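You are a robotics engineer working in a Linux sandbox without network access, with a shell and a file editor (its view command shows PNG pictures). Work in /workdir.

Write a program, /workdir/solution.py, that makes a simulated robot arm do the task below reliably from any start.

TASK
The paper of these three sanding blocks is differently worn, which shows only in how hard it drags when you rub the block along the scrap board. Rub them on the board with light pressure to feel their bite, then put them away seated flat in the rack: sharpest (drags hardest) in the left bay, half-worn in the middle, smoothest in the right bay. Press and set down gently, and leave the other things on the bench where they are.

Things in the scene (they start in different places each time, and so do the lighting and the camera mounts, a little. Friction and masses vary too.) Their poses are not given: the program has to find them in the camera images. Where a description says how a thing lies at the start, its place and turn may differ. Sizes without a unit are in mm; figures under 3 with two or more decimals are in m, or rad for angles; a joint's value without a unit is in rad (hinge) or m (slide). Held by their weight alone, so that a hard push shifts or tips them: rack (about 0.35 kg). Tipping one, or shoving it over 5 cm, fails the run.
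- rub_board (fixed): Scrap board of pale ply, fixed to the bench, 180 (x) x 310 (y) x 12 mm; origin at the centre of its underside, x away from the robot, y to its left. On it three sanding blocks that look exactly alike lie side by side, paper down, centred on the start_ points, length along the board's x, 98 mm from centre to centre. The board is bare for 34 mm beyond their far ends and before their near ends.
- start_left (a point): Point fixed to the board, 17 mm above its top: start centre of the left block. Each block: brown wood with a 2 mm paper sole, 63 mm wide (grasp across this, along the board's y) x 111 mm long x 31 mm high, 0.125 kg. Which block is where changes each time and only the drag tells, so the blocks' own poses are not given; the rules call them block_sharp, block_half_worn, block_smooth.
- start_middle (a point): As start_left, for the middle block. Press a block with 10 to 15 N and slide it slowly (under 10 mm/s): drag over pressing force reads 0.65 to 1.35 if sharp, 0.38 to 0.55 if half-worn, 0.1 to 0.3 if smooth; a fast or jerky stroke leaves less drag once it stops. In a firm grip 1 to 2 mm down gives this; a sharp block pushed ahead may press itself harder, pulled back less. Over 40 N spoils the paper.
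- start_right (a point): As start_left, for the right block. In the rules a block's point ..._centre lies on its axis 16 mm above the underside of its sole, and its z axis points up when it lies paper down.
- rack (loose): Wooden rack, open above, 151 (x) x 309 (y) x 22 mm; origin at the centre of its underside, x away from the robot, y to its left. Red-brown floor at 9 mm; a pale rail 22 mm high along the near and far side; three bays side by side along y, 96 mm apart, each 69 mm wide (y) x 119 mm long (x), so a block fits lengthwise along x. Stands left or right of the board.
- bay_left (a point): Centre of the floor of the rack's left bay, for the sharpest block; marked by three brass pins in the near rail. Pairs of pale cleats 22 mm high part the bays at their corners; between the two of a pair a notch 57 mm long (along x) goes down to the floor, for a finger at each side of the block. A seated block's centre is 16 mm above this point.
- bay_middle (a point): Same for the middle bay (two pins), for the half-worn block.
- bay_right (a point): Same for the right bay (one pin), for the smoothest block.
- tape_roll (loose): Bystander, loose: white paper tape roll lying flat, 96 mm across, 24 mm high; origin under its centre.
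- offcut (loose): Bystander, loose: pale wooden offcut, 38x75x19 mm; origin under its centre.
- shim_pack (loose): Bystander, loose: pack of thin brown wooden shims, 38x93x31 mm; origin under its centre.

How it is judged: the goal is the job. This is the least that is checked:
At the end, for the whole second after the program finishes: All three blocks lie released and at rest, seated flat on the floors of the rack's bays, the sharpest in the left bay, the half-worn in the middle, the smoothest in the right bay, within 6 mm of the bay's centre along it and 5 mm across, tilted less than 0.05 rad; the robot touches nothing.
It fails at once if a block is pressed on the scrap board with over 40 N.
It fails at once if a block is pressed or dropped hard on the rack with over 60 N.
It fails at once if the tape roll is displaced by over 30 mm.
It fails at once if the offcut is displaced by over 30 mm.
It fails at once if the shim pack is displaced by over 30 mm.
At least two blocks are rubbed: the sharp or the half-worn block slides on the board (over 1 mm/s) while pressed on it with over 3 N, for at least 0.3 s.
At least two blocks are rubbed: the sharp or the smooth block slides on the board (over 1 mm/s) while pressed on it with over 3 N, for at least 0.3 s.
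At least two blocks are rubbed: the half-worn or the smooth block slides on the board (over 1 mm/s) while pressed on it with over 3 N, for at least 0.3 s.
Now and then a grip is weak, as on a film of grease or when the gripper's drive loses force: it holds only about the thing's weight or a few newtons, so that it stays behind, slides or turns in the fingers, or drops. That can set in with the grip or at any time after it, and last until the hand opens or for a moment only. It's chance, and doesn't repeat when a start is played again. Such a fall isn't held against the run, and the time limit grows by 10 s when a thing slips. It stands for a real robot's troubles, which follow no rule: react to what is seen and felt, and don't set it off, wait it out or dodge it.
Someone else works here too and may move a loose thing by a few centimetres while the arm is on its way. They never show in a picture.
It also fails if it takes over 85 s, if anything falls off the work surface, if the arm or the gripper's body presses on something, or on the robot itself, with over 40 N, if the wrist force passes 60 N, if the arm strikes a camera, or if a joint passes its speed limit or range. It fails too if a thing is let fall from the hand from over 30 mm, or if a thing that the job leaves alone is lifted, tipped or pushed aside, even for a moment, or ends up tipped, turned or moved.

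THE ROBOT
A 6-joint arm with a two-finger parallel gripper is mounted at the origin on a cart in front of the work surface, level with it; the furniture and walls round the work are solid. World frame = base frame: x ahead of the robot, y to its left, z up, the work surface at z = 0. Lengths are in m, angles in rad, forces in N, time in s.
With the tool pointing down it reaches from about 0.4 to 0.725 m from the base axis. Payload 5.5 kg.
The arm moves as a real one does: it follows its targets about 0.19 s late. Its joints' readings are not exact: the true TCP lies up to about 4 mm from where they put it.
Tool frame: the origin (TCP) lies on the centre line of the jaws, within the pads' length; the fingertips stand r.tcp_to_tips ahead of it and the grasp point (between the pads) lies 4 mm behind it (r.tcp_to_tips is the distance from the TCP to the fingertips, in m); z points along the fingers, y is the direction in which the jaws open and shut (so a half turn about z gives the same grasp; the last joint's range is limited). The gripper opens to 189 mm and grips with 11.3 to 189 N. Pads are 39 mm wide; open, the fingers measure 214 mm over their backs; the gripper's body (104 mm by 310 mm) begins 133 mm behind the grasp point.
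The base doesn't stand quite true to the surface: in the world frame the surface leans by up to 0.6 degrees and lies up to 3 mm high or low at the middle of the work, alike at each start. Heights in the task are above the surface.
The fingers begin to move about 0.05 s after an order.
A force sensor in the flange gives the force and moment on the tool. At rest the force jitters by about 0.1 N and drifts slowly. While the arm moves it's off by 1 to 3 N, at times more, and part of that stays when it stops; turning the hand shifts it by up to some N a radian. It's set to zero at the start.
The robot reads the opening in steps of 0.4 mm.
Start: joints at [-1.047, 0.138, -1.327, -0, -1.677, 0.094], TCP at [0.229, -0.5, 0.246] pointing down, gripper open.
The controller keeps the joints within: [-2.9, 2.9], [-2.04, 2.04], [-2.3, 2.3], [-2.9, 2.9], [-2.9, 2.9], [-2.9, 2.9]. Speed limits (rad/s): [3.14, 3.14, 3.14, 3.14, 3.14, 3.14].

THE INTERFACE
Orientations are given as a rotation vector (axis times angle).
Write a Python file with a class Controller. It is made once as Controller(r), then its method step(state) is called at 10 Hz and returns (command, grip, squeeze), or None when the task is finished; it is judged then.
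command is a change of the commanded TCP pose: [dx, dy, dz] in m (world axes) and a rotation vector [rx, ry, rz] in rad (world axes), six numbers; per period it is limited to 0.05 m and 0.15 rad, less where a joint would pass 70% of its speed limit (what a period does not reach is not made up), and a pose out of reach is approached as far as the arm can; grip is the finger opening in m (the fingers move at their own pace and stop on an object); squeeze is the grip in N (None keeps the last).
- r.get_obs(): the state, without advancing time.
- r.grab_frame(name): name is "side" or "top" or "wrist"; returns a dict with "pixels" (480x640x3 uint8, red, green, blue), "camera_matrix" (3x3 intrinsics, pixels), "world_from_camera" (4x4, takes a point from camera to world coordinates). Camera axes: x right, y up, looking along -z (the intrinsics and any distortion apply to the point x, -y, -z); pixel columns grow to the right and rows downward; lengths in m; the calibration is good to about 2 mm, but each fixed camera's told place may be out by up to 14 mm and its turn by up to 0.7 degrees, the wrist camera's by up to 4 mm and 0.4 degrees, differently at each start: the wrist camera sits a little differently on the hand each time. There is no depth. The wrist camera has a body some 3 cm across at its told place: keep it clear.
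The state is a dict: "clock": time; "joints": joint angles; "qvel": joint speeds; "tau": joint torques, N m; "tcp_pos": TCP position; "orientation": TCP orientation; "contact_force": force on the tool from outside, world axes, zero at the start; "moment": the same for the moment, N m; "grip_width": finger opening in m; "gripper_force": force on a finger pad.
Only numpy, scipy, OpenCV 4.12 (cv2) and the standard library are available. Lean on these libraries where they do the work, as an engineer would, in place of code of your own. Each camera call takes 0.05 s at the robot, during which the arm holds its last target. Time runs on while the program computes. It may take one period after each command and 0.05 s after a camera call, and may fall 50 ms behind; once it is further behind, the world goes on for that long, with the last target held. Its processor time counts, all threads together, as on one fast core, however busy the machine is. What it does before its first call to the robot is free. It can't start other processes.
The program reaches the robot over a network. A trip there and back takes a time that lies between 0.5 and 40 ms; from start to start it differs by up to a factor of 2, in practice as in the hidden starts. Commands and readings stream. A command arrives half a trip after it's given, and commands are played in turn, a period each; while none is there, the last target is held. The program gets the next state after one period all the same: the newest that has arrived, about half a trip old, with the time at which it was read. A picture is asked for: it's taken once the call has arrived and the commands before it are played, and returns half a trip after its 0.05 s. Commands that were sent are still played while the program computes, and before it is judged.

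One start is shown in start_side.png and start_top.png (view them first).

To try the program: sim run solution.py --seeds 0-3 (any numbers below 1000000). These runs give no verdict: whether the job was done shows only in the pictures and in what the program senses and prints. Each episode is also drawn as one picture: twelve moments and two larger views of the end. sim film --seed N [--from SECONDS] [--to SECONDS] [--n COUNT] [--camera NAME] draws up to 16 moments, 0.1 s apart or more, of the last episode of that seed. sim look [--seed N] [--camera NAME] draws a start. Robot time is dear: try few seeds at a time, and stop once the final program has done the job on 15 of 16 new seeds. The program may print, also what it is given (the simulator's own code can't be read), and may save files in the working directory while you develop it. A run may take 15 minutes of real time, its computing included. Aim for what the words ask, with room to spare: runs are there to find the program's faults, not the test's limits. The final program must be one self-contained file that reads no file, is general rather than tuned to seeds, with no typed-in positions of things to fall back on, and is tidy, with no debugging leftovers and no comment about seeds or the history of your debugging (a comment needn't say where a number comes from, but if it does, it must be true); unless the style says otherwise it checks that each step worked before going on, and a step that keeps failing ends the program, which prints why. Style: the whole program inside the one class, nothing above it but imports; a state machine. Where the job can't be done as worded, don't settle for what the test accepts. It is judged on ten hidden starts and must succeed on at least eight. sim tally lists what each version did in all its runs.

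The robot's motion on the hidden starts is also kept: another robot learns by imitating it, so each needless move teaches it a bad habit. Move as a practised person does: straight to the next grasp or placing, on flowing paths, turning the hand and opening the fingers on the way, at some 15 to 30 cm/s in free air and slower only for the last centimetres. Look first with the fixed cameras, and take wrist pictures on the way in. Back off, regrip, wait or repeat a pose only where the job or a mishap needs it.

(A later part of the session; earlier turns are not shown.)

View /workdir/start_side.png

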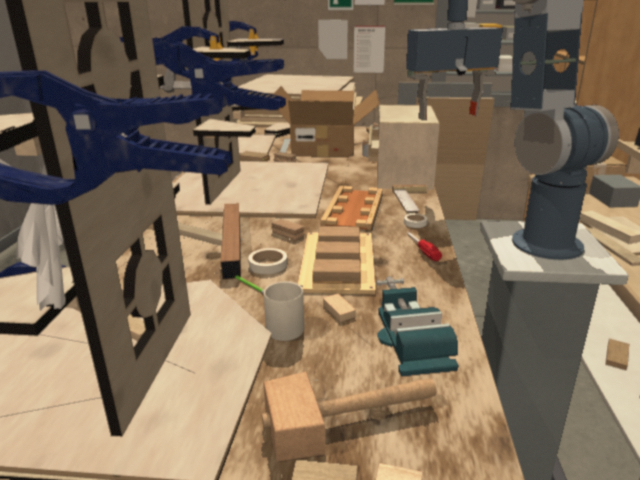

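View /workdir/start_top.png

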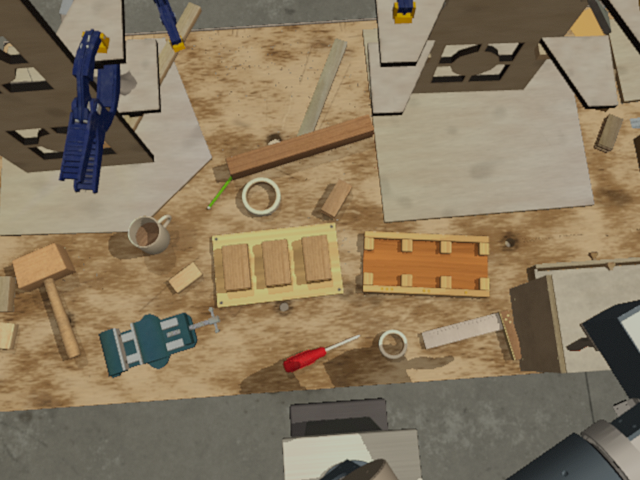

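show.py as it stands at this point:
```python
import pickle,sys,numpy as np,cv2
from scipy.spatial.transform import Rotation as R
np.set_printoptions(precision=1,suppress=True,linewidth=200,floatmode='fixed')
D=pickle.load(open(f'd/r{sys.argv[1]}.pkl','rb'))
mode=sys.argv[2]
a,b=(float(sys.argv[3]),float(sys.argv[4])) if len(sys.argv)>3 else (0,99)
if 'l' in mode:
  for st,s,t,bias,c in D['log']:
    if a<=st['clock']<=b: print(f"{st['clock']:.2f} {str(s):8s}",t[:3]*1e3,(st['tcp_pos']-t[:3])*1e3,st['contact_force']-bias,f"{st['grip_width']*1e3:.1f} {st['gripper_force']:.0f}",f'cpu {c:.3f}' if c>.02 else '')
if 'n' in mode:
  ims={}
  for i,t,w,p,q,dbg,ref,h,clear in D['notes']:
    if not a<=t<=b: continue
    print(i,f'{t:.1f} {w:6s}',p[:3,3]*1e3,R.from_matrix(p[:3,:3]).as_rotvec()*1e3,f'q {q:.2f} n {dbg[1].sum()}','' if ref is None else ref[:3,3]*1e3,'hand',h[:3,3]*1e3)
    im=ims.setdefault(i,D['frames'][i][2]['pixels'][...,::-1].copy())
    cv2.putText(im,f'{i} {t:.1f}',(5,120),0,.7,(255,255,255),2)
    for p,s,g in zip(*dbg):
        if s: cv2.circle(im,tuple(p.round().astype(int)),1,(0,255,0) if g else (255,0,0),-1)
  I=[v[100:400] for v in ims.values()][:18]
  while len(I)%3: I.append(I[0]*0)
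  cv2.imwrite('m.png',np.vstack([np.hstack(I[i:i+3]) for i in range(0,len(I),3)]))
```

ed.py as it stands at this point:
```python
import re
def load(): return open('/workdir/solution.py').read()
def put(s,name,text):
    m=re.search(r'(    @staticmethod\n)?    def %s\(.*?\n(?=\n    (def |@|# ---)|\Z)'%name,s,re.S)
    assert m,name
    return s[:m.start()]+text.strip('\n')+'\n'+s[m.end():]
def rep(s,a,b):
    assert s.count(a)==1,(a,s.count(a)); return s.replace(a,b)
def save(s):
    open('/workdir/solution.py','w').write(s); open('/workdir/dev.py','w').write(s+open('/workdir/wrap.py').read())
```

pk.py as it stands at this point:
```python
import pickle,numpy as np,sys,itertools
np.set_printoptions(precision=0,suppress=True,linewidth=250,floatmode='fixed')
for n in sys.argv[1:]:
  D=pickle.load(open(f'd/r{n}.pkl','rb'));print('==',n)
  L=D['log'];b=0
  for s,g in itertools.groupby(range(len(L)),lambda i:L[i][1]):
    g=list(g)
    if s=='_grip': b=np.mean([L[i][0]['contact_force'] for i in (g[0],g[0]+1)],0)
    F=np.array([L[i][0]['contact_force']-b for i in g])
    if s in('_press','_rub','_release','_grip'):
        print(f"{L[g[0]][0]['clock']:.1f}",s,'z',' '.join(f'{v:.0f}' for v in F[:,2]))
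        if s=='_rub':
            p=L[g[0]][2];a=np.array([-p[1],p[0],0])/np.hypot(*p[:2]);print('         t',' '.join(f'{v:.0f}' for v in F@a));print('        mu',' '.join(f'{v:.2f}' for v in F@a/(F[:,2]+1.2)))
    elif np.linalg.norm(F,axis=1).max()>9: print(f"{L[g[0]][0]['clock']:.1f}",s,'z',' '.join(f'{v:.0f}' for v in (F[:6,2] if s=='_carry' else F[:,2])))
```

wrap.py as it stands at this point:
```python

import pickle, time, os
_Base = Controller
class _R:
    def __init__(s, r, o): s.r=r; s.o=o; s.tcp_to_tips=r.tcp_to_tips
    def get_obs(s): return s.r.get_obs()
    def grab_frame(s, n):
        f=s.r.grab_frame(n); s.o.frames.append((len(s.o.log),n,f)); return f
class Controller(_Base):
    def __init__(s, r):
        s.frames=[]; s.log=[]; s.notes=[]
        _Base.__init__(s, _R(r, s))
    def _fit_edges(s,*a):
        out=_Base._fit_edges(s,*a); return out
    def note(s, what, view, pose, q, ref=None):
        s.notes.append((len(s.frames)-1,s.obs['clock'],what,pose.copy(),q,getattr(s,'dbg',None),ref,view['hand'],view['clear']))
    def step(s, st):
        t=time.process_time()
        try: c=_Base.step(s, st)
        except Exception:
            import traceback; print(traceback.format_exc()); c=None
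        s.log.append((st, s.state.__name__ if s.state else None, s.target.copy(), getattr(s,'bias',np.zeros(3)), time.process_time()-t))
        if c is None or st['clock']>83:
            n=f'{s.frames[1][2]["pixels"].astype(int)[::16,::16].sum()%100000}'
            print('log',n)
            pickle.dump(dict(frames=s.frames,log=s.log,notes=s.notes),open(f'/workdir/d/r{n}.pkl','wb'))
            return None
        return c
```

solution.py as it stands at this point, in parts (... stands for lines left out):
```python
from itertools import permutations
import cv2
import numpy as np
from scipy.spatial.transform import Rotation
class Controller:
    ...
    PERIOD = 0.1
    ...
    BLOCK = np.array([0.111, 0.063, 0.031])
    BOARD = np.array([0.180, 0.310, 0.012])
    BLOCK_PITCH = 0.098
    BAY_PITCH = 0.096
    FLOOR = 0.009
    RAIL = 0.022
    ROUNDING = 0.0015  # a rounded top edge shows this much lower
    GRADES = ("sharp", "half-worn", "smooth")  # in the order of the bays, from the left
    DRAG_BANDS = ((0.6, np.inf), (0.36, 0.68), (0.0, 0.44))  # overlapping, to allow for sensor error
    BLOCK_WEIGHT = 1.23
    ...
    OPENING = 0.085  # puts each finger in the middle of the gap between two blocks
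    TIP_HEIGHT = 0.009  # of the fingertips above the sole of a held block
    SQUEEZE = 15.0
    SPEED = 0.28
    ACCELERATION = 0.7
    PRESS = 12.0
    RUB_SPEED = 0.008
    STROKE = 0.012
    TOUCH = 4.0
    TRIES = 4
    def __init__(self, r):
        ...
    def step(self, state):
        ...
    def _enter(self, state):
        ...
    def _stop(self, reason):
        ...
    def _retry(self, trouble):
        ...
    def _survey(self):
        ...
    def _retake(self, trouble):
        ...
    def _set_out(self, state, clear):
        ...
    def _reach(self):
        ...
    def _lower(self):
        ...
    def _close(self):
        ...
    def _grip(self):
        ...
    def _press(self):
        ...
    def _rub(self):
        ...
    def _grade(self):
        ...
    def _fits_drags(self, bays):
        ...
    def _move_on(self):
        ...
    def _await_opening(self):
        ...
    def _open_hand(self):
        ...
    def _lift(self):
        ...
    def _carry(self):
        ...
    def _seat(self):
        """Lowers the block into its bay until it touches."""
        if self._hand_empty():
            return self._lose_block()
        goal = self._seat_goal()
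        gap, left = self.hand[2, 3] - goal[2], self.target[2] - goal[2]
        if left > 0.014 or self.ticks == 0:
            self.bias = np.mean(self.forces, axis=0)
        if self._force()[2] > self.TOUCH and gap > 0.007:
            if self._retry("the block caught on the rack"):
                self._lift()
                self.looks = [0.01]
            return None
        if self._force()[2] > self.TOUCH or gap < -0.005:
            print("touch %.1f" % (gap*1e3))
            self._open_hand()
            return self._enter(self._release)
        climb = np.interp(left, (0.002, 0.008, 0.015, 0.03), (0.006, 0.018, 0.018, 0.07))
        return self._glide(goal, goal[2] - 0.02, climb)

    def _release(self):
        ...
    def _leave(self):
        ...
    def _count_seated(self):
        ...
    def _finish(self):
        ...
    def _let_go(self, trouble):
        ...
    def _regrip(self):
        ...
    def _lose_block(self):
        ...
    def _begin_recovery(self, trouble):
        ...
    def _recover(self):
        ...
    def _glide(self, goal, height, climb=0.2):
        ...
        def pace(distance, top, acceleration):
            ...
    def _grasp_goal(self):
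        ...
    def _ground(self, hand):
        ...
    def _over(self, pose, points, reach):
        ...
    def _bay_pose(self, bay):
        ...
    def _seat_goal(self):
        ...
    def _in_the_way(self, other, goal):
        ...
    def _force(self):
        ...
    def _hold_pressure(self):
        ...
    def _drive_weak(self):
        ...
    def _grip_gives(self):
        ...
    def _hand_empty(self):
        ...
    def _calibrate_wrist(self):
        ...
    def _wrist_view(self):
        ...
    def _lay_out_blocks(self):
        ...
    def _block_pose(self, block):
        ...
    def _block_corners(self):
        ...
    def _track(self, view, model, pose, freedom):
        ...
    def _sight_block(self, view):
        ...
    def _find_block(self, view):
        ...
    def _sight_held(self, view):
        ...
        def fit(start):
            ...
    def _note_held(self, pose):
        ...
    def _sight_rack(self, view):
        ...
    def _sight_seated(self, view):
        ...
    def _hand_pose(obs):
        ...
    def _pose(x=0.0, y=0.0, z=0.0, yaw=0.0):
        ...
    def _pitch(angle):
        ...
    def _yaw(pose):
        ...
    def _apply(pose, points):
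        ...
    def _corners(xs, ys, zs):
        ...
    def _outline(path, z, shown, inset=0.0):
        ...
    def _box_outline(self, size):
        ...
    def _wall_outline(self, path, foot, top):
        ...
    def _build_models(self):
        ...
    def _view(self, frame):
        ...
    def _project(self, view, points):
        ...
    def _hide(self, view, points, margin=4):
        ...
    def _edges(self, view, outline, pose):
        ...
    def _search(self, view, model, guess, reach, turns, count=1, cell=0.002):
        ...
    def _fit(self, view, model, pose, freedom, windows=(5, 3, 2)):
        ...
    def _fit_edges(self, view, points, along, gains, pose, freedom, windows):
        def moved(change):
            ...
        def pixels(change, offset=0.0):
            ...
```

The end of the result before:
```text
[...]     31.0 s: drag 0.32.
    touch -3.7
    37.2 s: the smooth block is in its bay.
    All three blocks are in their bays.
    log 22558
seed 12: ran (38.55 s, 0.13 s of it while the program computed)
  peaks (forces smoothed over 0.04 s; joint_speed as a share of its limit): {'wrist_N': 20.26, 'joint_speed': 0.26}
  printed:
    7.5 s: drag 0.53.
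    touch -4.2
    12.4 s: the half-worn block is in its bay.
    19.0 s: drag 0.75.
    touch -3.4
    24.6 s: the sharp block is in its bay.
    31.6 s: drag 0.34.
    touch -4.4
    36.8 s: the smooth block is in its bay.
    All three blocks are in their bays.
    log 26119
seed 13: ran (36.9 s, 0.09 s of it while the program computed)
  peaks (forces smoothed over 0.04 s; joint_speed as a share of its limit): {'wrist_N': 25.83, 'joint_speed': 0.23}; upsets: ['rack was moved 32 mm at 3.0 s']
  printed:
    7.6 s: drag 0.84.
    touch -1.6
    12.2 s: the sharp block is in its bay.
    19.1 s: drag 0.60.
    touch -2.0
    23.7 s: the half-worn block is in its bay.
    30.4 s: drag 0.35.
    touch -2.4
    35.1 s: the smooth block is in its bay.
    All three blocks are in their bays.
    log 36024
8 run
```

```bash
cd /workdir; python3 show.py 22343 l 15.7 18.2;python3 show.py 22343 l 30.2 31.2; python3 show.py 51747 l 27 31; python3 show.py 22343 n 7 13; python3 show.py 22221 n
```

```bash
cd /workdir; cp $(ls -t pics/film_*_9.png | head -1) f.png
```

View /workdir/f.png

```text
15.72 _grip    [525.2 133.0  29.9] [ 0.1 -0.1  1.2] [ 0.3 -0.4 -0.2] 84.0 0 
15.82 _grip    [525.2 133.0  29.9] [ 0.1 -0.2  0.8] [-0.7  1.9  4.2] 63.3 24 
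15.93 _grip    [525.2 133.0  29.9] [ 0.1 -0.2  0.8] [-0.2  1.3  2.9] 63.3 15 
16.02 _press   [525.2 133.0  29.8] [ 0.1 -0.2  0.9] [-2.2  0.8  4.2] 63.3 15 
16.12 _press   [525.2 133.0  29.7] [ 0.2 -0.2  1.0] [-2.0  0.8  4.3] 63.3 15 
16.23 _press   [525.2 133.0  29.5] [ 0.2 -0.2  1.1] [-2.1  0.6  4.4] 63.3 15 
16.32 _regrip  [525.2 133.0  29.5] [ 0.2 -0.2  0.5] [ 0.6 -0.5  1.1] 63.3 8 
16.43 _regrip  [525.2 133.0  29.5] [ 0.1 -0.2  0.3] [-0.5 -0.9 -0.1] 64.5 0 
16.52 _regrip  [525.2 133.0  29.5] [ 0.0 -0.3  0.2] [-0.1  0.3  0.0] 80.8 0 
16.62 _grip    [525.2 133.0  29.5] [ 0.0 -0.3  0.2] [ 0.0 -0.3  0.2] 84.4 0 cpu 0.031
16.81 _grip    [525.2 133.0  29.5] [ 0.0 -0.3  0.2] [-0.2 -0.1  0.0] 84.0 0 
16.91 _grip    [525.2 133.0  29.5] [ 0.0 -0.3  0.2] [-1.0 -2.5  3.4] 63.3 23 
17.01 _grip    [525.2 133.0  29.5] [ 0.0 -0.3  0.2] [-0.7 -1.4  4.9] 63.3 15 
17.11 _press   [525.2 133.0  29.4] [ 0.0 -0.2  0.4] [1.2 3.0 1.4] 63.3 17 
17.21 _regrip  [525.2 133.0  29.4] [-0.0 -0.2  0.4] [ 0.3 -1.0  0.0] 63.3 6 
17.31 _regrip  [525.2 133.0  29.4] [-0.0 -0.2  0.3] [ 0.0 -0.2  0.2] 64.5 0 
17.41 _regrip  [525.2 133.0  29.4] [-0.0 -0.2  0.4] [ 0.5 -0.3  0.3] 80.8 0 
17.51 _grip    [525.2 133.0  29.4] [-0.0 -0.2  0.4] [ 0.2 -0.1  0.2] 84.4 0 cpu 0.061
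17.69 _grip    [525.2 133.0  29.4] [-0.0 -0.2  0.4] [-0.1  0.1  0.1] 84.0 0 
17.79 _grip    [525.2 133.0  29.4] [-0.0 -0.2  0.4] [-0.8 -2.3  1.9] 63.3 24 
17.89 _grip    [525.2 133.0  29.4] [-0.0 -0.2  0.4] [-0.6 -1.3  3.4] 63.3 15 
17.99 _press   [525.2 133.0  29.3] [ 0.0 -0.2  0.5] [-0.6 -1.5  3.8] 63.3 15 
18.09 _press   [525.2 133.0  29.1] [-0.0 -0.2  0.6] [-0.5 -1.4  3.9] 63.3 15 
18.19 _press   [525.2 133.0  29.0] [-0.0 -0.2  0.7] [-0.8 -1.2  3.3] 63.3 15 
30.29 _rub     [532.3 226.7  30.3] [-1.7  4.3  0.5] [-0.8  1.5  1.9] 63.3 15 
30.39 _rub     [532.6 225.9  30.2] [-1.7  4.1  0.6] [-0.2  1.0  2.0] 63.3 15 
30.49 _rub     [532.9 225.2  30.0] [-1.4  3.5  0.7] [-0.4  1.5  1.5] 63.3 15 
30.59 _rub     [533.2 224.4  29.8] [-1.2  3.0  0.8] [-0.1  1.4  1.8] 63.3 15 
30.69 _rub     [533.5 223.7  29.7] [-1.0  2.6  0.9] [0.3 1.4 1.2] 63.3 15 
30.79 _rub     [533.8 223.0  29.5] [-1.0  2.3  1.0] [-0.3  0.9  1.5] 63.3 15 
30.89 _rub     [534.1 222.2  29.4] [-0.9  2.2  1.1] [-0.5  0.9  2.3] 63.3 15 
30.99 _regrip  [534.1 222.2  29.4] [-0.7  1.4  0.7] [-0.1  1.4  0.8] 63.3 15 
31.09 _regrip  [534.1 222.2  29.4] [-0.4  0.6  0.6] [-0.2 -0.4  0.1] 64.5 0 
31.19 _regrip  [534.1 222.2  29.4] [-0.4 -0.1  0.2] [-0.1 -0.1 -0.1] 80.8 0 
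27.03 _press   [570.5 245.7  31.9] [ 0.2 -0.1  0.9] [-1.2 -1.8  5.2] 63.3 15 
27.13 _press   [570.5 245.7  31.8] [ 0.2 -0.1  1.0] [-1.7 -1.6  5.4] 63.3 15 
27.23 _press   [570.5 245.7  31.7] [ 0.2 -0.1  1.1] [-1.7 -1.5  5.3] 63.3 15 
27.33 _rub     [570.8 245.0  31.8] [-0.1  0.7  1.0] [-3.7 -1.8 16.3] 63.3 15 
27.43 _rub     [571.2 244.2  31.8] [-0.4  1.4  0.9] [-4.0 -1.9 16.3] 63.3 15 
27.53 _rub     [571.5 243.5  31.9] [-0.7  2.1  0.9] [-3.9 -1.4 16.1] 63.3 15 
27.63 _rub     [571.8 242.7  32.0] [-1.1  2.9  0.8] [-3.5 -1.7 16.4] 63.3 15 
27.73 _rub     [572.1 242.0  32.0] [-1.4  3.6  0.8] [-3.7 -1.8 16.4] 63.3 15 
27.83 _rub     [572.4 241.3  32.1] [-1.7  4.4  0.7] [-3.4 -1.4 16.5] 63.3 15 
27.93 _rub     [572.7 240.5  32.2] [-2.0  5.1  0.6] [-4.4  1.9 18.6] 63.3 15 
28.03 _rub     [573.0 239.8  32.3] [-2.3  5.8  0.4] [-4.8  4.8 19.9] 63.3 15 
28.13 _rub     [573.3 239.1  32.5] [-2.4  6.2  0.3] [-4.4  6.3 21.6] 63.3 15 
28.23 _rub     [573.6 238.3  32.6] [-2.5  6.3  0.1] [-4.1  6.4 21.6] 63.3 15 
28.33 _rub     [574.0 237.6  32.7] [-2.5  6.3 -0.0] [-3.8  5.7 20.7] 63.3 15 
28.43 _rub     [574.3 236.8  32.9] [-2.5  6.3 -0.1] [-4.1  7.1 19.8] 63.3 15 
28.53 _rub     [574.6 236.1  33.0] [-2.4  6.3 -0.3] [-3.5  6.4 20.2] 63.3 15 
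28.63 _rub     [574.9 235.4  33.1] [-2.4  6.3 -0.4] [-3.8  6.1 18.8] 63.3 15 
28.73 _rub     [575.2 234.6  33.2] [-2.4  6.3 -0.5] [-3.8  6.1 17.7] 63.3 15 
28.83 _rub     [574.9 235.4  33.2] [-1.8  4.8 -0.5] [-3.6  5.6 17.7] 63.3 15 
28.93 _rub     [574.6 236.1  33.3] [-1.2  3.3 -0.6] [-3.5  5.2 16.5] 63.3 15 
29.03 _rub     [574.3 236.8  33.4] [-0.7  2.2 -0.7] [-3.6  4.7 16.4] 63.3 15 
29.13 _regrip  [574.3 236.8  33.4] [-0.8  2.1 -0.8] [-0.3 -0.2  0.0] 63.3 9 
29.23 _regrip  [574.3 236.8  33.4] [-0.8  2.1 -0.8] [-1.0 -0.3  0.6] 64.5 0 
29.33 _regrip  [574.3 236.8  33.4] [-0.6  1.7 -0.8] [-1.2 -0.2  0.2] 80.8 0 
29.43 _grip    [574.3 236.8  33.4] [-0.4  1.2 -0.8] [-0.7 -0.2  1.0] 84.4 0 cpu 0.029
29.62 _grip    [574.3 236.8  33.4] [-0.7  0.4 -0.8] [0.1 0.1 0.0] 84.0 0 
29.72 _grip    [574.3 236.8  33.4] [-0.8  0.2 -0.7] [-1.3 -4.9  3.4] 63.3 22 
29.82 _grip    [574.3 236.8  33.4] [-0.8  0.2 -0.8] [0.8 0.6 2.6] 63.3 15 
29.92 _press   [574.3 236.8  33.2] [-0.8  0.2 -0.6] [0.3 0.6 2.4] 63.3 15 
30.02 _press   [574.3 236.8  33.1] [-1.0  0.1 -0.5] [0.5 0.3 2.8] 63.3 15 
30.12 _press   [574.3 236.8  33.0] [-1.0  0.1 -0.3] [1.1 0.2 2.7] 63.3 15 
30.22 _press   [574.3 236.8  32.8] [-1.0  0.1 -0.2] [1.0 0.4 2.6] 63.3 15 
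30.32 _press   [574.3 236.8  32.6] [-0.9 -0.3  0.0] [0.4 0.2 0.4] 63.3 15 
30.42 _press   [574.3 236.8  32.5] [-0.8 -0.5  0.2] [-0.1  0.3 -1.0] 63.3 15 
30.52 _press   [574.3 236.8  32.3] [-0.8 -0.5  0.4] [ 0.1  0.4 -0.5] 63.3 15 
30.62 _press   [574.3 236.8  32.1] [-0.7 -0.5  0.6] [ 0.0  0.4 -0.7] 63.3 15 
30.72 _press   [574.3 236.8  31.9] [-0.7 -0.6  0.8] [-0.1  0.5 -0.4] 63.3 15 
30.82 _press   [574.3 236.8  31.7] [-0.7 -0.6  1.0] [-0.2  0.5 -0.4] 63.3 15 
30.92 _press   [574.3 236.8  31.5] [-0.7 -0.6  1.2] [ 0.0  0.4 -0.7] 63.3 15 
4 8.0 held   [ -1.1  -0.6 -17.4] [ 0.0 25.2 -0.2] q 0.98 n 52 [ -0.2   0.0 -17.8] hand [516.5  33.6  46.8]
5 9.1 held   [ -1.2  -0.6 -17.7] [-0.0 26.5 -0.6] q 1.00 n 52 [ -1.1   0.0 -17.4] hand [ 518.5 -181.0   66.2]
5 9.1 rack   [ 527.4 -213.5    1.7] [  0.5  -0.7 -28.2] q 0.94 n 202  hand [ 518.5 -181.0   66.2]
6 9.6 held   [ -1.3  -0.5 -17.9] [-0.0 26.0 -0.9] q 0.98 n 52 [ -1.2   0.0 -17.7] hand [ 523.1 -278.6   67.6]
6 9.6 rack   [ 527.4 -213.8    1.6] [  0.8  -0.4 -30.8] q 0.94 n 190  hand [ 523.1 -278.6   67.6]
7 12.7 seated [-0.1 -0.4 -3.2] [ -1.5  -9.1 -10.6] q 0.97 n 80  hand [ 521.1 -307.6   31.6]
2 2.5 block  [536.6  40.6  14.3] [-0.0  0.0 -1.1] q 1.00 n 90  hand [469.9 -98.2 173.6]
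3 3.0 block  [536.2  40.5  13.1] [-0.0 -0.0 -1.6] q 0.89 n 91  hand [516.1  -4.1 112.4]
4 8.2 held   [ -1.4  -0.3 -18.1] [ 0.0 17.7  0.7] q 1.00 n 53 [ -0.2   0.0 -17.8] hand [532.4  40.5  47.2]
5 8.9 held   [ -1.5  -0.2 -18.2] [ 0.0 20.7 -0.7] q 0.94 n 53 [ -1.4   0.0 -18.1] hand [545.2 -60.9  66.5]
5 8.9 rack   [ 522.8 -231.9   -0.3] [ 0.2 -0.0 74.7] q 0.95 n 154  hand [545.2 -60.9  66.5]
6 9.6 held   [ -1.0  -0.3 -18.7] [0.0 4.9 0.4] q 0.89 n 53 [ -1.5   0.0 -18.2] hand [ 529.9 -207.1   65.0]
6 9.6 rack   [ 522.5 -230.8    1.4] [ 0.2 -0.2 73.5] q 0.91 n 162  hand [ 529.9 -207.1   65.0]
7 12.6 seated [-0.6 -0.4 -2.6] [-7.8 21.4 -2.6] q 1.00 n 80  hand [ 518.7 -229.2   33.2]
8 13.8 block  [536.3 139.4  13.8] [-0.0 -0.0  4.0] q 1.00 n 81  hand [536.5 -17.2  99.3]
9 14.3 block  [536.3 139.4  13.3] [ -0.0   0.0 -13.3] q 0.99 n 86  hand [535.0  88.2  95.6]
10 19.6 held   [ -0.6  -0.3 -17.5] [ 0.0 18.3  1.2] q 0.98 n 53 [ -0.1   0.0 -17.7] hand [532.9 137.5  47.4]
11 20.3 held   [ -0.8  -0.3 -17.8] [ 0.0 21.1  1.4] q 0.92 n 53 [ -0.6   0.0 -17.5] hand [530.6   9.1  69.6]
11 20.3 rack   [ 523.3 -231.1    1.3] [ 0.2 -0.3 74.3] q 0.92 n 120  hand [530.6   9.1  69.6]
12 20.9 held   [ -0.7  -0.1 -18.2] [ 0.0 19.9  1.1] q 0.91 n 53 [ -0.8   0.0 -17.8] hand [ 517.0 -110.9   66.3]
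12 20.9 rack   [ 523.1 -230.0    1.3] [ 0.1 -0.7 73.6] q 0.98 n 175  hand [ 517.0 -110.9   66.3]
13 23.8 seated [-0.3 -0.4 -2.1] [-8.1 23.8  1.9] q 1.00 n 80  hand [ 511.8 -133.5   33.6]
14 25.0 block  [537.2 241.7  15.1] [-0.0 -0.0 -2.0] q 0.77 n 88  hand [530.7  78.7  97.1]
15 25.5 block  [537.1 237.9  14.4] [ -0.0   0.0 -19.4] q 0.97 n 86  hand [536.2 186.3  96.5]
16 28.1 block  [536.7 237.3  13.6] [ -0.0   0.0 -20.1] q 1.00 n 80  hand [536.9 237.6  30.4]
17 33.2 held   [ -0.8  -0.2 -17.0] [ 0.0 21.1  0.7] q 0.98 n 53 [ -0.4   0.0 -16.9] hand [533.4 236.6  49.0]
18 35.0 held   [ -0.5  -0.4 -16.0] [ 0.0 17.1  0.6] q 0.85 n 52 [ -0.8   0.0 -17.0] hand [ 534.3 -171.6   87.9]
18 35.0 rack   [ 523.0 -231.3    1.2] [ 0.1 -0.3 74.4] q 0.89 n 150  hand [ 534.3 -171.6   87.9]
19 35.6 held   [ -0.6  -0.0 -16.5] [-0.0 16.9  0.5] q 0.91 n 53 [ -0.5   0.0 -16.0] hand [ 532.3 -296.4   86.1]
19 35.6 rack   [ 522.6 -231.7    1.2] [ 0.1  0.1 73.5] q 0.86 n 105  hand [ 532.3 -296.4   86.1]
20 38.7 seated [ 1.6 -0.1 -0.1] [-6.0 -8.6  1.1] q 0.84 n 80  hand [ 525.8 -325.2   30.6]
```

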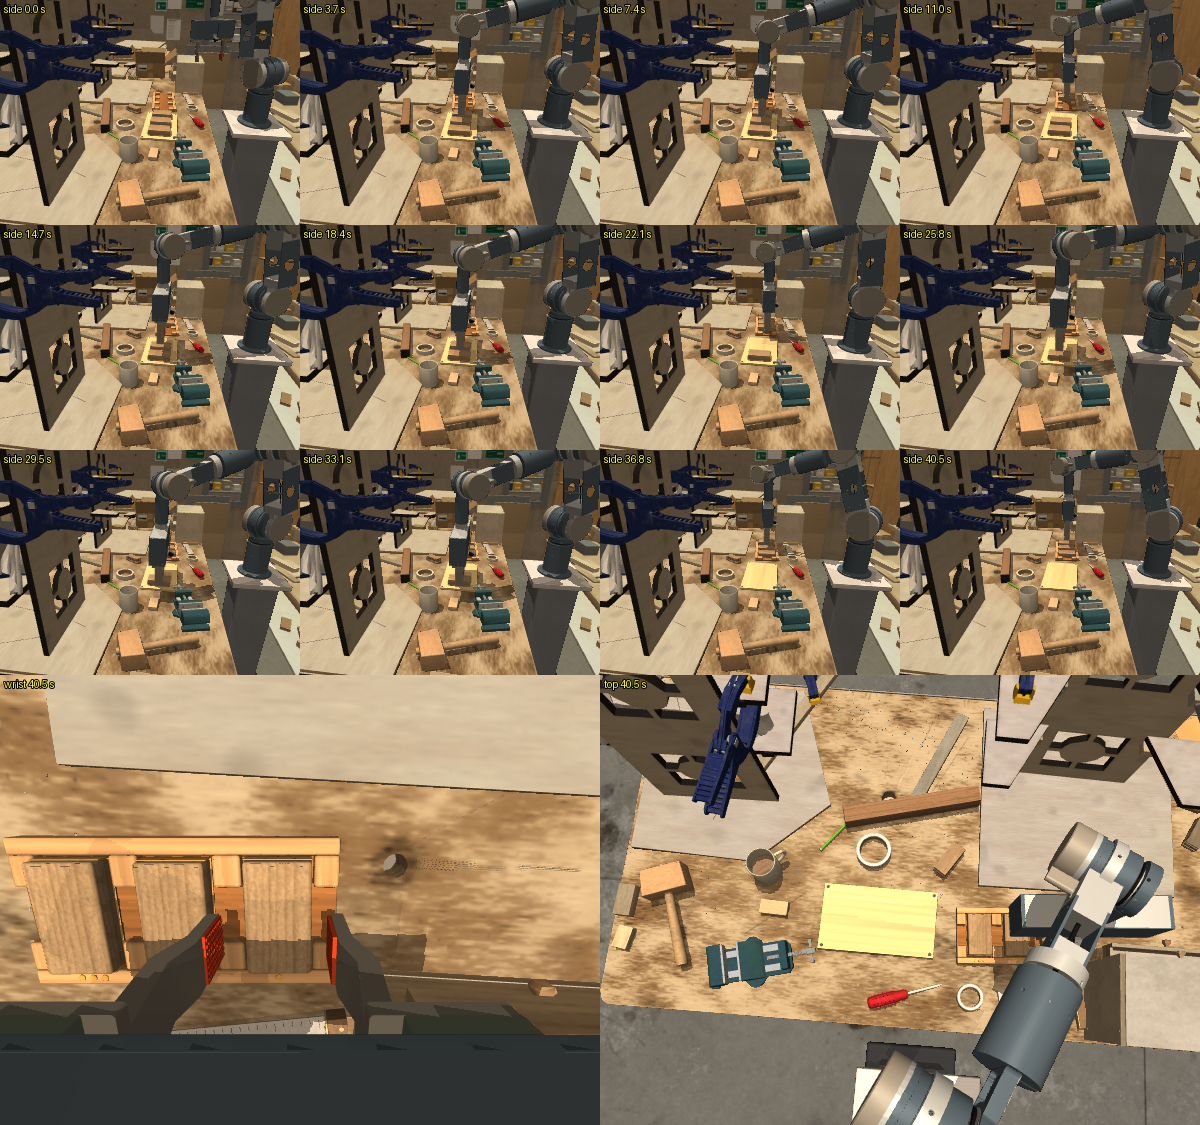

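```bash
cd /workdir; python3 - <<'E'
from ed import *
s=load()
s=rep(s,"self.TOUCH and gap > 0.007","self.TOUCH and gap > 0.005")
s=rep(s,"gap < -0.005:","gap < -0.007:")
s=rep(s,"(0.002, 0.008, 0.015, 0.03), (0.006, 0.018, 0.018, 0.07)","(0.0, 0.005, 0.013, 0.028), (0.006, 0.018, 0.018, 0.07)")
s=rep(s,"TRIES = 4","TRIES = 5")
save(s)
E
cat > sm.py <<'E'
import pickle,sys,numpy as np
np.set_printoptions(precision=1,suppress=True,linewidth=200)
for n in sys.argv[1:]:
    D=pickle.load(open(f'd/r{n}.pkl','rb'));N=D['notes']
    q=lambda w:min([x[4] for x in N if x[2]==w] or [9])
    r=[x for x in N if x[2]=='rack'][-1][3]
    print(n,'rack',r[:2,3]*1e3,round(np.degrees(np.arctan2(r[1,0],r[0,0])),1),'minq',*[f'{w} {q(w):.2f}' for w in('block','held','rack','seated')],'seat',*[x[3][:3,3]*1e3 for x in N if x[2]=='seated'])
E
sim run dev.py --seeds 14-19 | grep -v drawn; python3 sm.py $(ls -tr d | grep ^r | tr -dc '0-9\n')
```

```text
seed 14: ran (36.58 s, 0.06 s of it while the program computed)
  peaks (forces smoothed over 0.04 s; joint_speed as a share of its limit): {'wrist_N': 19.9, 'joint_speed': 0.18}
  printed:
    7.3 s: drag 0.33.
    touch -4.9
    11.5 s: the smooth block is in its bay.
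    17.6 s: drag 0.50.
    touch -4.2
    22.5 s: the half-worn block is in its bay.
    29.3 s: drag 0.72.
    touch -3.6
    34.8 s: the sharp block is in its bay.
    All three blocks are in their bays.
    log 50680
seed 15: ran (37.78 s, 0.05 s of it while the program computed)
  peaks (forces smoothed over 0.04 s; joint_speed as a share of its limit): {'wrist_N': 24.43, 'joint_speed': 0.21}
  printed:
    7.6 s: drag 0.31.
    touch -7.1
    12.9 s: the smooth block is in its bay.
    19.9 s: drag 0.80.
    touch -3.1
    24.4 s: the sharp block is in its bay.
    30.9 s: drag 0.52.
    touch -1.5
    36.0 s: the half-worn block is in its bay.
    All three blocks are in their bays.
    log 29021
seed 16: stopped at 11.56 s: the force at the wrist passed 60 N (11.56 s, 0.11 s of it while the program computed)
  peaks (forces smoothed over 0.04 s; joint_speed as a share of its limit): {'wrist_N': 62.3, 'joint_speed': 0.18}; upsets: ['rack was moved 20 mm at 3.4 s']
  printed:
    7.1 s: drag 0.76.
    touch -0.9
seed 17: ran (36.92 s, 0.12 s of it while the program computed)
  peaks (forces smoothed over 0.04 s; joint_speed as a share of its limit): {'wrist_N': 18.29, 'joint_speed': 0.2}
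  printed:
    7.7 s: drag 0.80.
    touch -0.7
    11.2 s: the sharp block is in its bay.
    17.5 s: drag 0.33.
    touch -2.9
    22.4 s: the smooth block is in its bay.
    30.2 s: drag 0.54.
    touch -1.6
    35.1 s: the half-worn block is in its bay.
    All three blocks are in their bays.
    log 83348
seed 18: ran (38.63 s, 0.07 s of it while the program computed)
  peaks (forces smoothed over 0.04 s; joint_speed as a share of its limit): {'wrist_N': 19.93, 'joint_speed': 0.18}; upsets: ['rack was moved 35 mm at 9.7 s']
  printed:
    4.3 s: the fingers did not get a firm hold; trying again.
    8.8 s: drag 0.55.
    touch -2.9
    13.1 s: the half-worn block is in its bay.
    19.6 s: drag 0.85.
    touch -2.3
    24.7 s: the sharp block is in its bay.
    31.9 s: drag 0.35.
    touch -3.9
    36.9 s: the smooth block is in its bay.
    All three blocks are in their bays.
    log 7543
seed 19: ran (36.71 s, 0.2 s of it while the program computed)
  peaks (forces smoothed over 0.04 s; joint_speed as a share of its limit): {'wrist_N': 19.97, 'joint_speed': 0.18}
  printed:
    7.5 s: drag 0.33.
    touch -5.5
    11.8 s: the smooth block is in its bay.
    17.6 s: drag 0.52.
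    touch -4.5
    22.6 s: the half-worn block is in its bay.
    29.3 s: drag 0.81.
    touch -3.8
    34.9 s: the sharp block is in its bay.
    All three blocks are in their bays.
    log 6612
6 run
90995 rack [ 570.6 -208.4] -1.1 minq block 0.84 held 0.88 rack 0.73 seated 0.75 seat [ 1.2 -0.3 -1.8] [ 0.7 -0.3 -0.9] [ 0.3 -0.2 -2.1]
82082 rack [559.7 175.2] 4.9 minq block 0.74 held 0.90 rack 0.87 seated 0.96 seat [-0.2 -0.6 -1.6] [-0.2 -0.4 -2.6] [-0.2 -0.6 -2.3]
22221 rack [ 522.6 -231.7] 4.2 minq block 0.77 held 0.85 rack 0.86 seated 0.84 seat [-0.6 -0.4 -2.6] [-0.3 -0.4 -2.1] [ 1.6 -0.1 -0.1]
22343 rack [ 527.4 -213. ] -1.6 minq block 0.71 held 0.92 rack 0.92 seated 0.97 seat [-0.1 -0.4 -3.2] [-0.1 -0.5 -2. ] [-0.3 -0.8 -3. ]
51747 rack [ 541.9 -222.2] 5.0 minq block 0.70 held 0.88 rack 0.75 seated 0.99 seat [-0.4 -0.3 -3.1] [-0.3 -0.5 -2. ] [ 0.9 -0.8 -2.1]
22558 rack [ 525.7 -201. ] -4.9 minq block 0.67 held 0.88 rack 0.85 seated 0.96 seat [-0.4 -0.5 -1.9] [-0.6 -0.9 -2.6] [-0.6 -0.2 -3.7]
26119 rack [587.8 212.8] -5.2 minq block 0.81 held 0.92 rack 0.93 seated 0.91 seat [ 0.  -0.8 -3.2] [-0.2 -0.7 -2.7] [ 0.4 -0.4 -2.7]
36024 rack [581.9 205.8] -6.6 minq block 0.71 held 0.94 rack 0.96 seated 1.00 seat [-0.5 -0.4 -2.1] [-0.5 -0.5 -2.6] [-0.5 -0.2 -3.2]
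50680 rack [556.7 156.9] 3.3 minq block 0.80 held 0.85 rack 0.62 seated 1.00 seat [-0.1 -0.2 -4.8] [-0.3 -0.2 -4.3] [-0.3 -0.4 -3.8]
83348 rack [ 517.8 -232.7] -0.7 minq block 0.92 held 0.87 rack 0.79 seated 0.99 seat [-0.4 -0.7 -0.7] [-0.1 -0.5 -2.4] [-0.1 -0.6 -1.9]
29021 rack [ 530.4 -224.3] -1.7 minq block 0.60 held 0.88 rack 0.63 seated 0.75 seat [ 1.1 -0.1 -1.4] [ 0.7 -0.7  0.1] [-0.4 -0.9 -1.5]
7543 rack [547.7 191.7] 1.1 minq block 0.64 held 0.92 rack 0.79 seated 0.99 seat [-0.2 -0.8 -2.7] [-0.2 -0.8 -2.1] [ 0.1 -0.6 -3.2]
6612 rack [480.5 145.6] 0.6 minq block 0.52 held 0.88 rack 0.76 seated 1.00 seat [ 0.1 -0.9 -3.7] [-0.2 -0.7 -3.6] [ 1.  -1.3 -1.6]
```

```bash
cd /workdir; sim film --seed 16 --from 10.4 --to 11.56 --n 8 --camera wrist; cp $(ls -t pics/*.png | head -1) f.png; cp $(ls -t pics/film_*_16.png | tail -1) g.png; ls -t pics | head -3
python3 - <<'E'
s=open('wrap.py').read()
s=s.replace("        if c is None or st['clock']>83:","""        if np.linalg.norm(st['contact_force'])>32: print('HIGH',st['clock'],s.state.__name__,st['contact_force'],st['tcp_pos'])
        if c is None or st['clock']>83:""")
open('wrap.py','w').write(s)
E
```

View /workdir/f.png

View /workdir/g.png

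```text
picture: /workdir/pics/part_0_16.png
part_0_16.png
film_52_19.png
film_52_18.png
```

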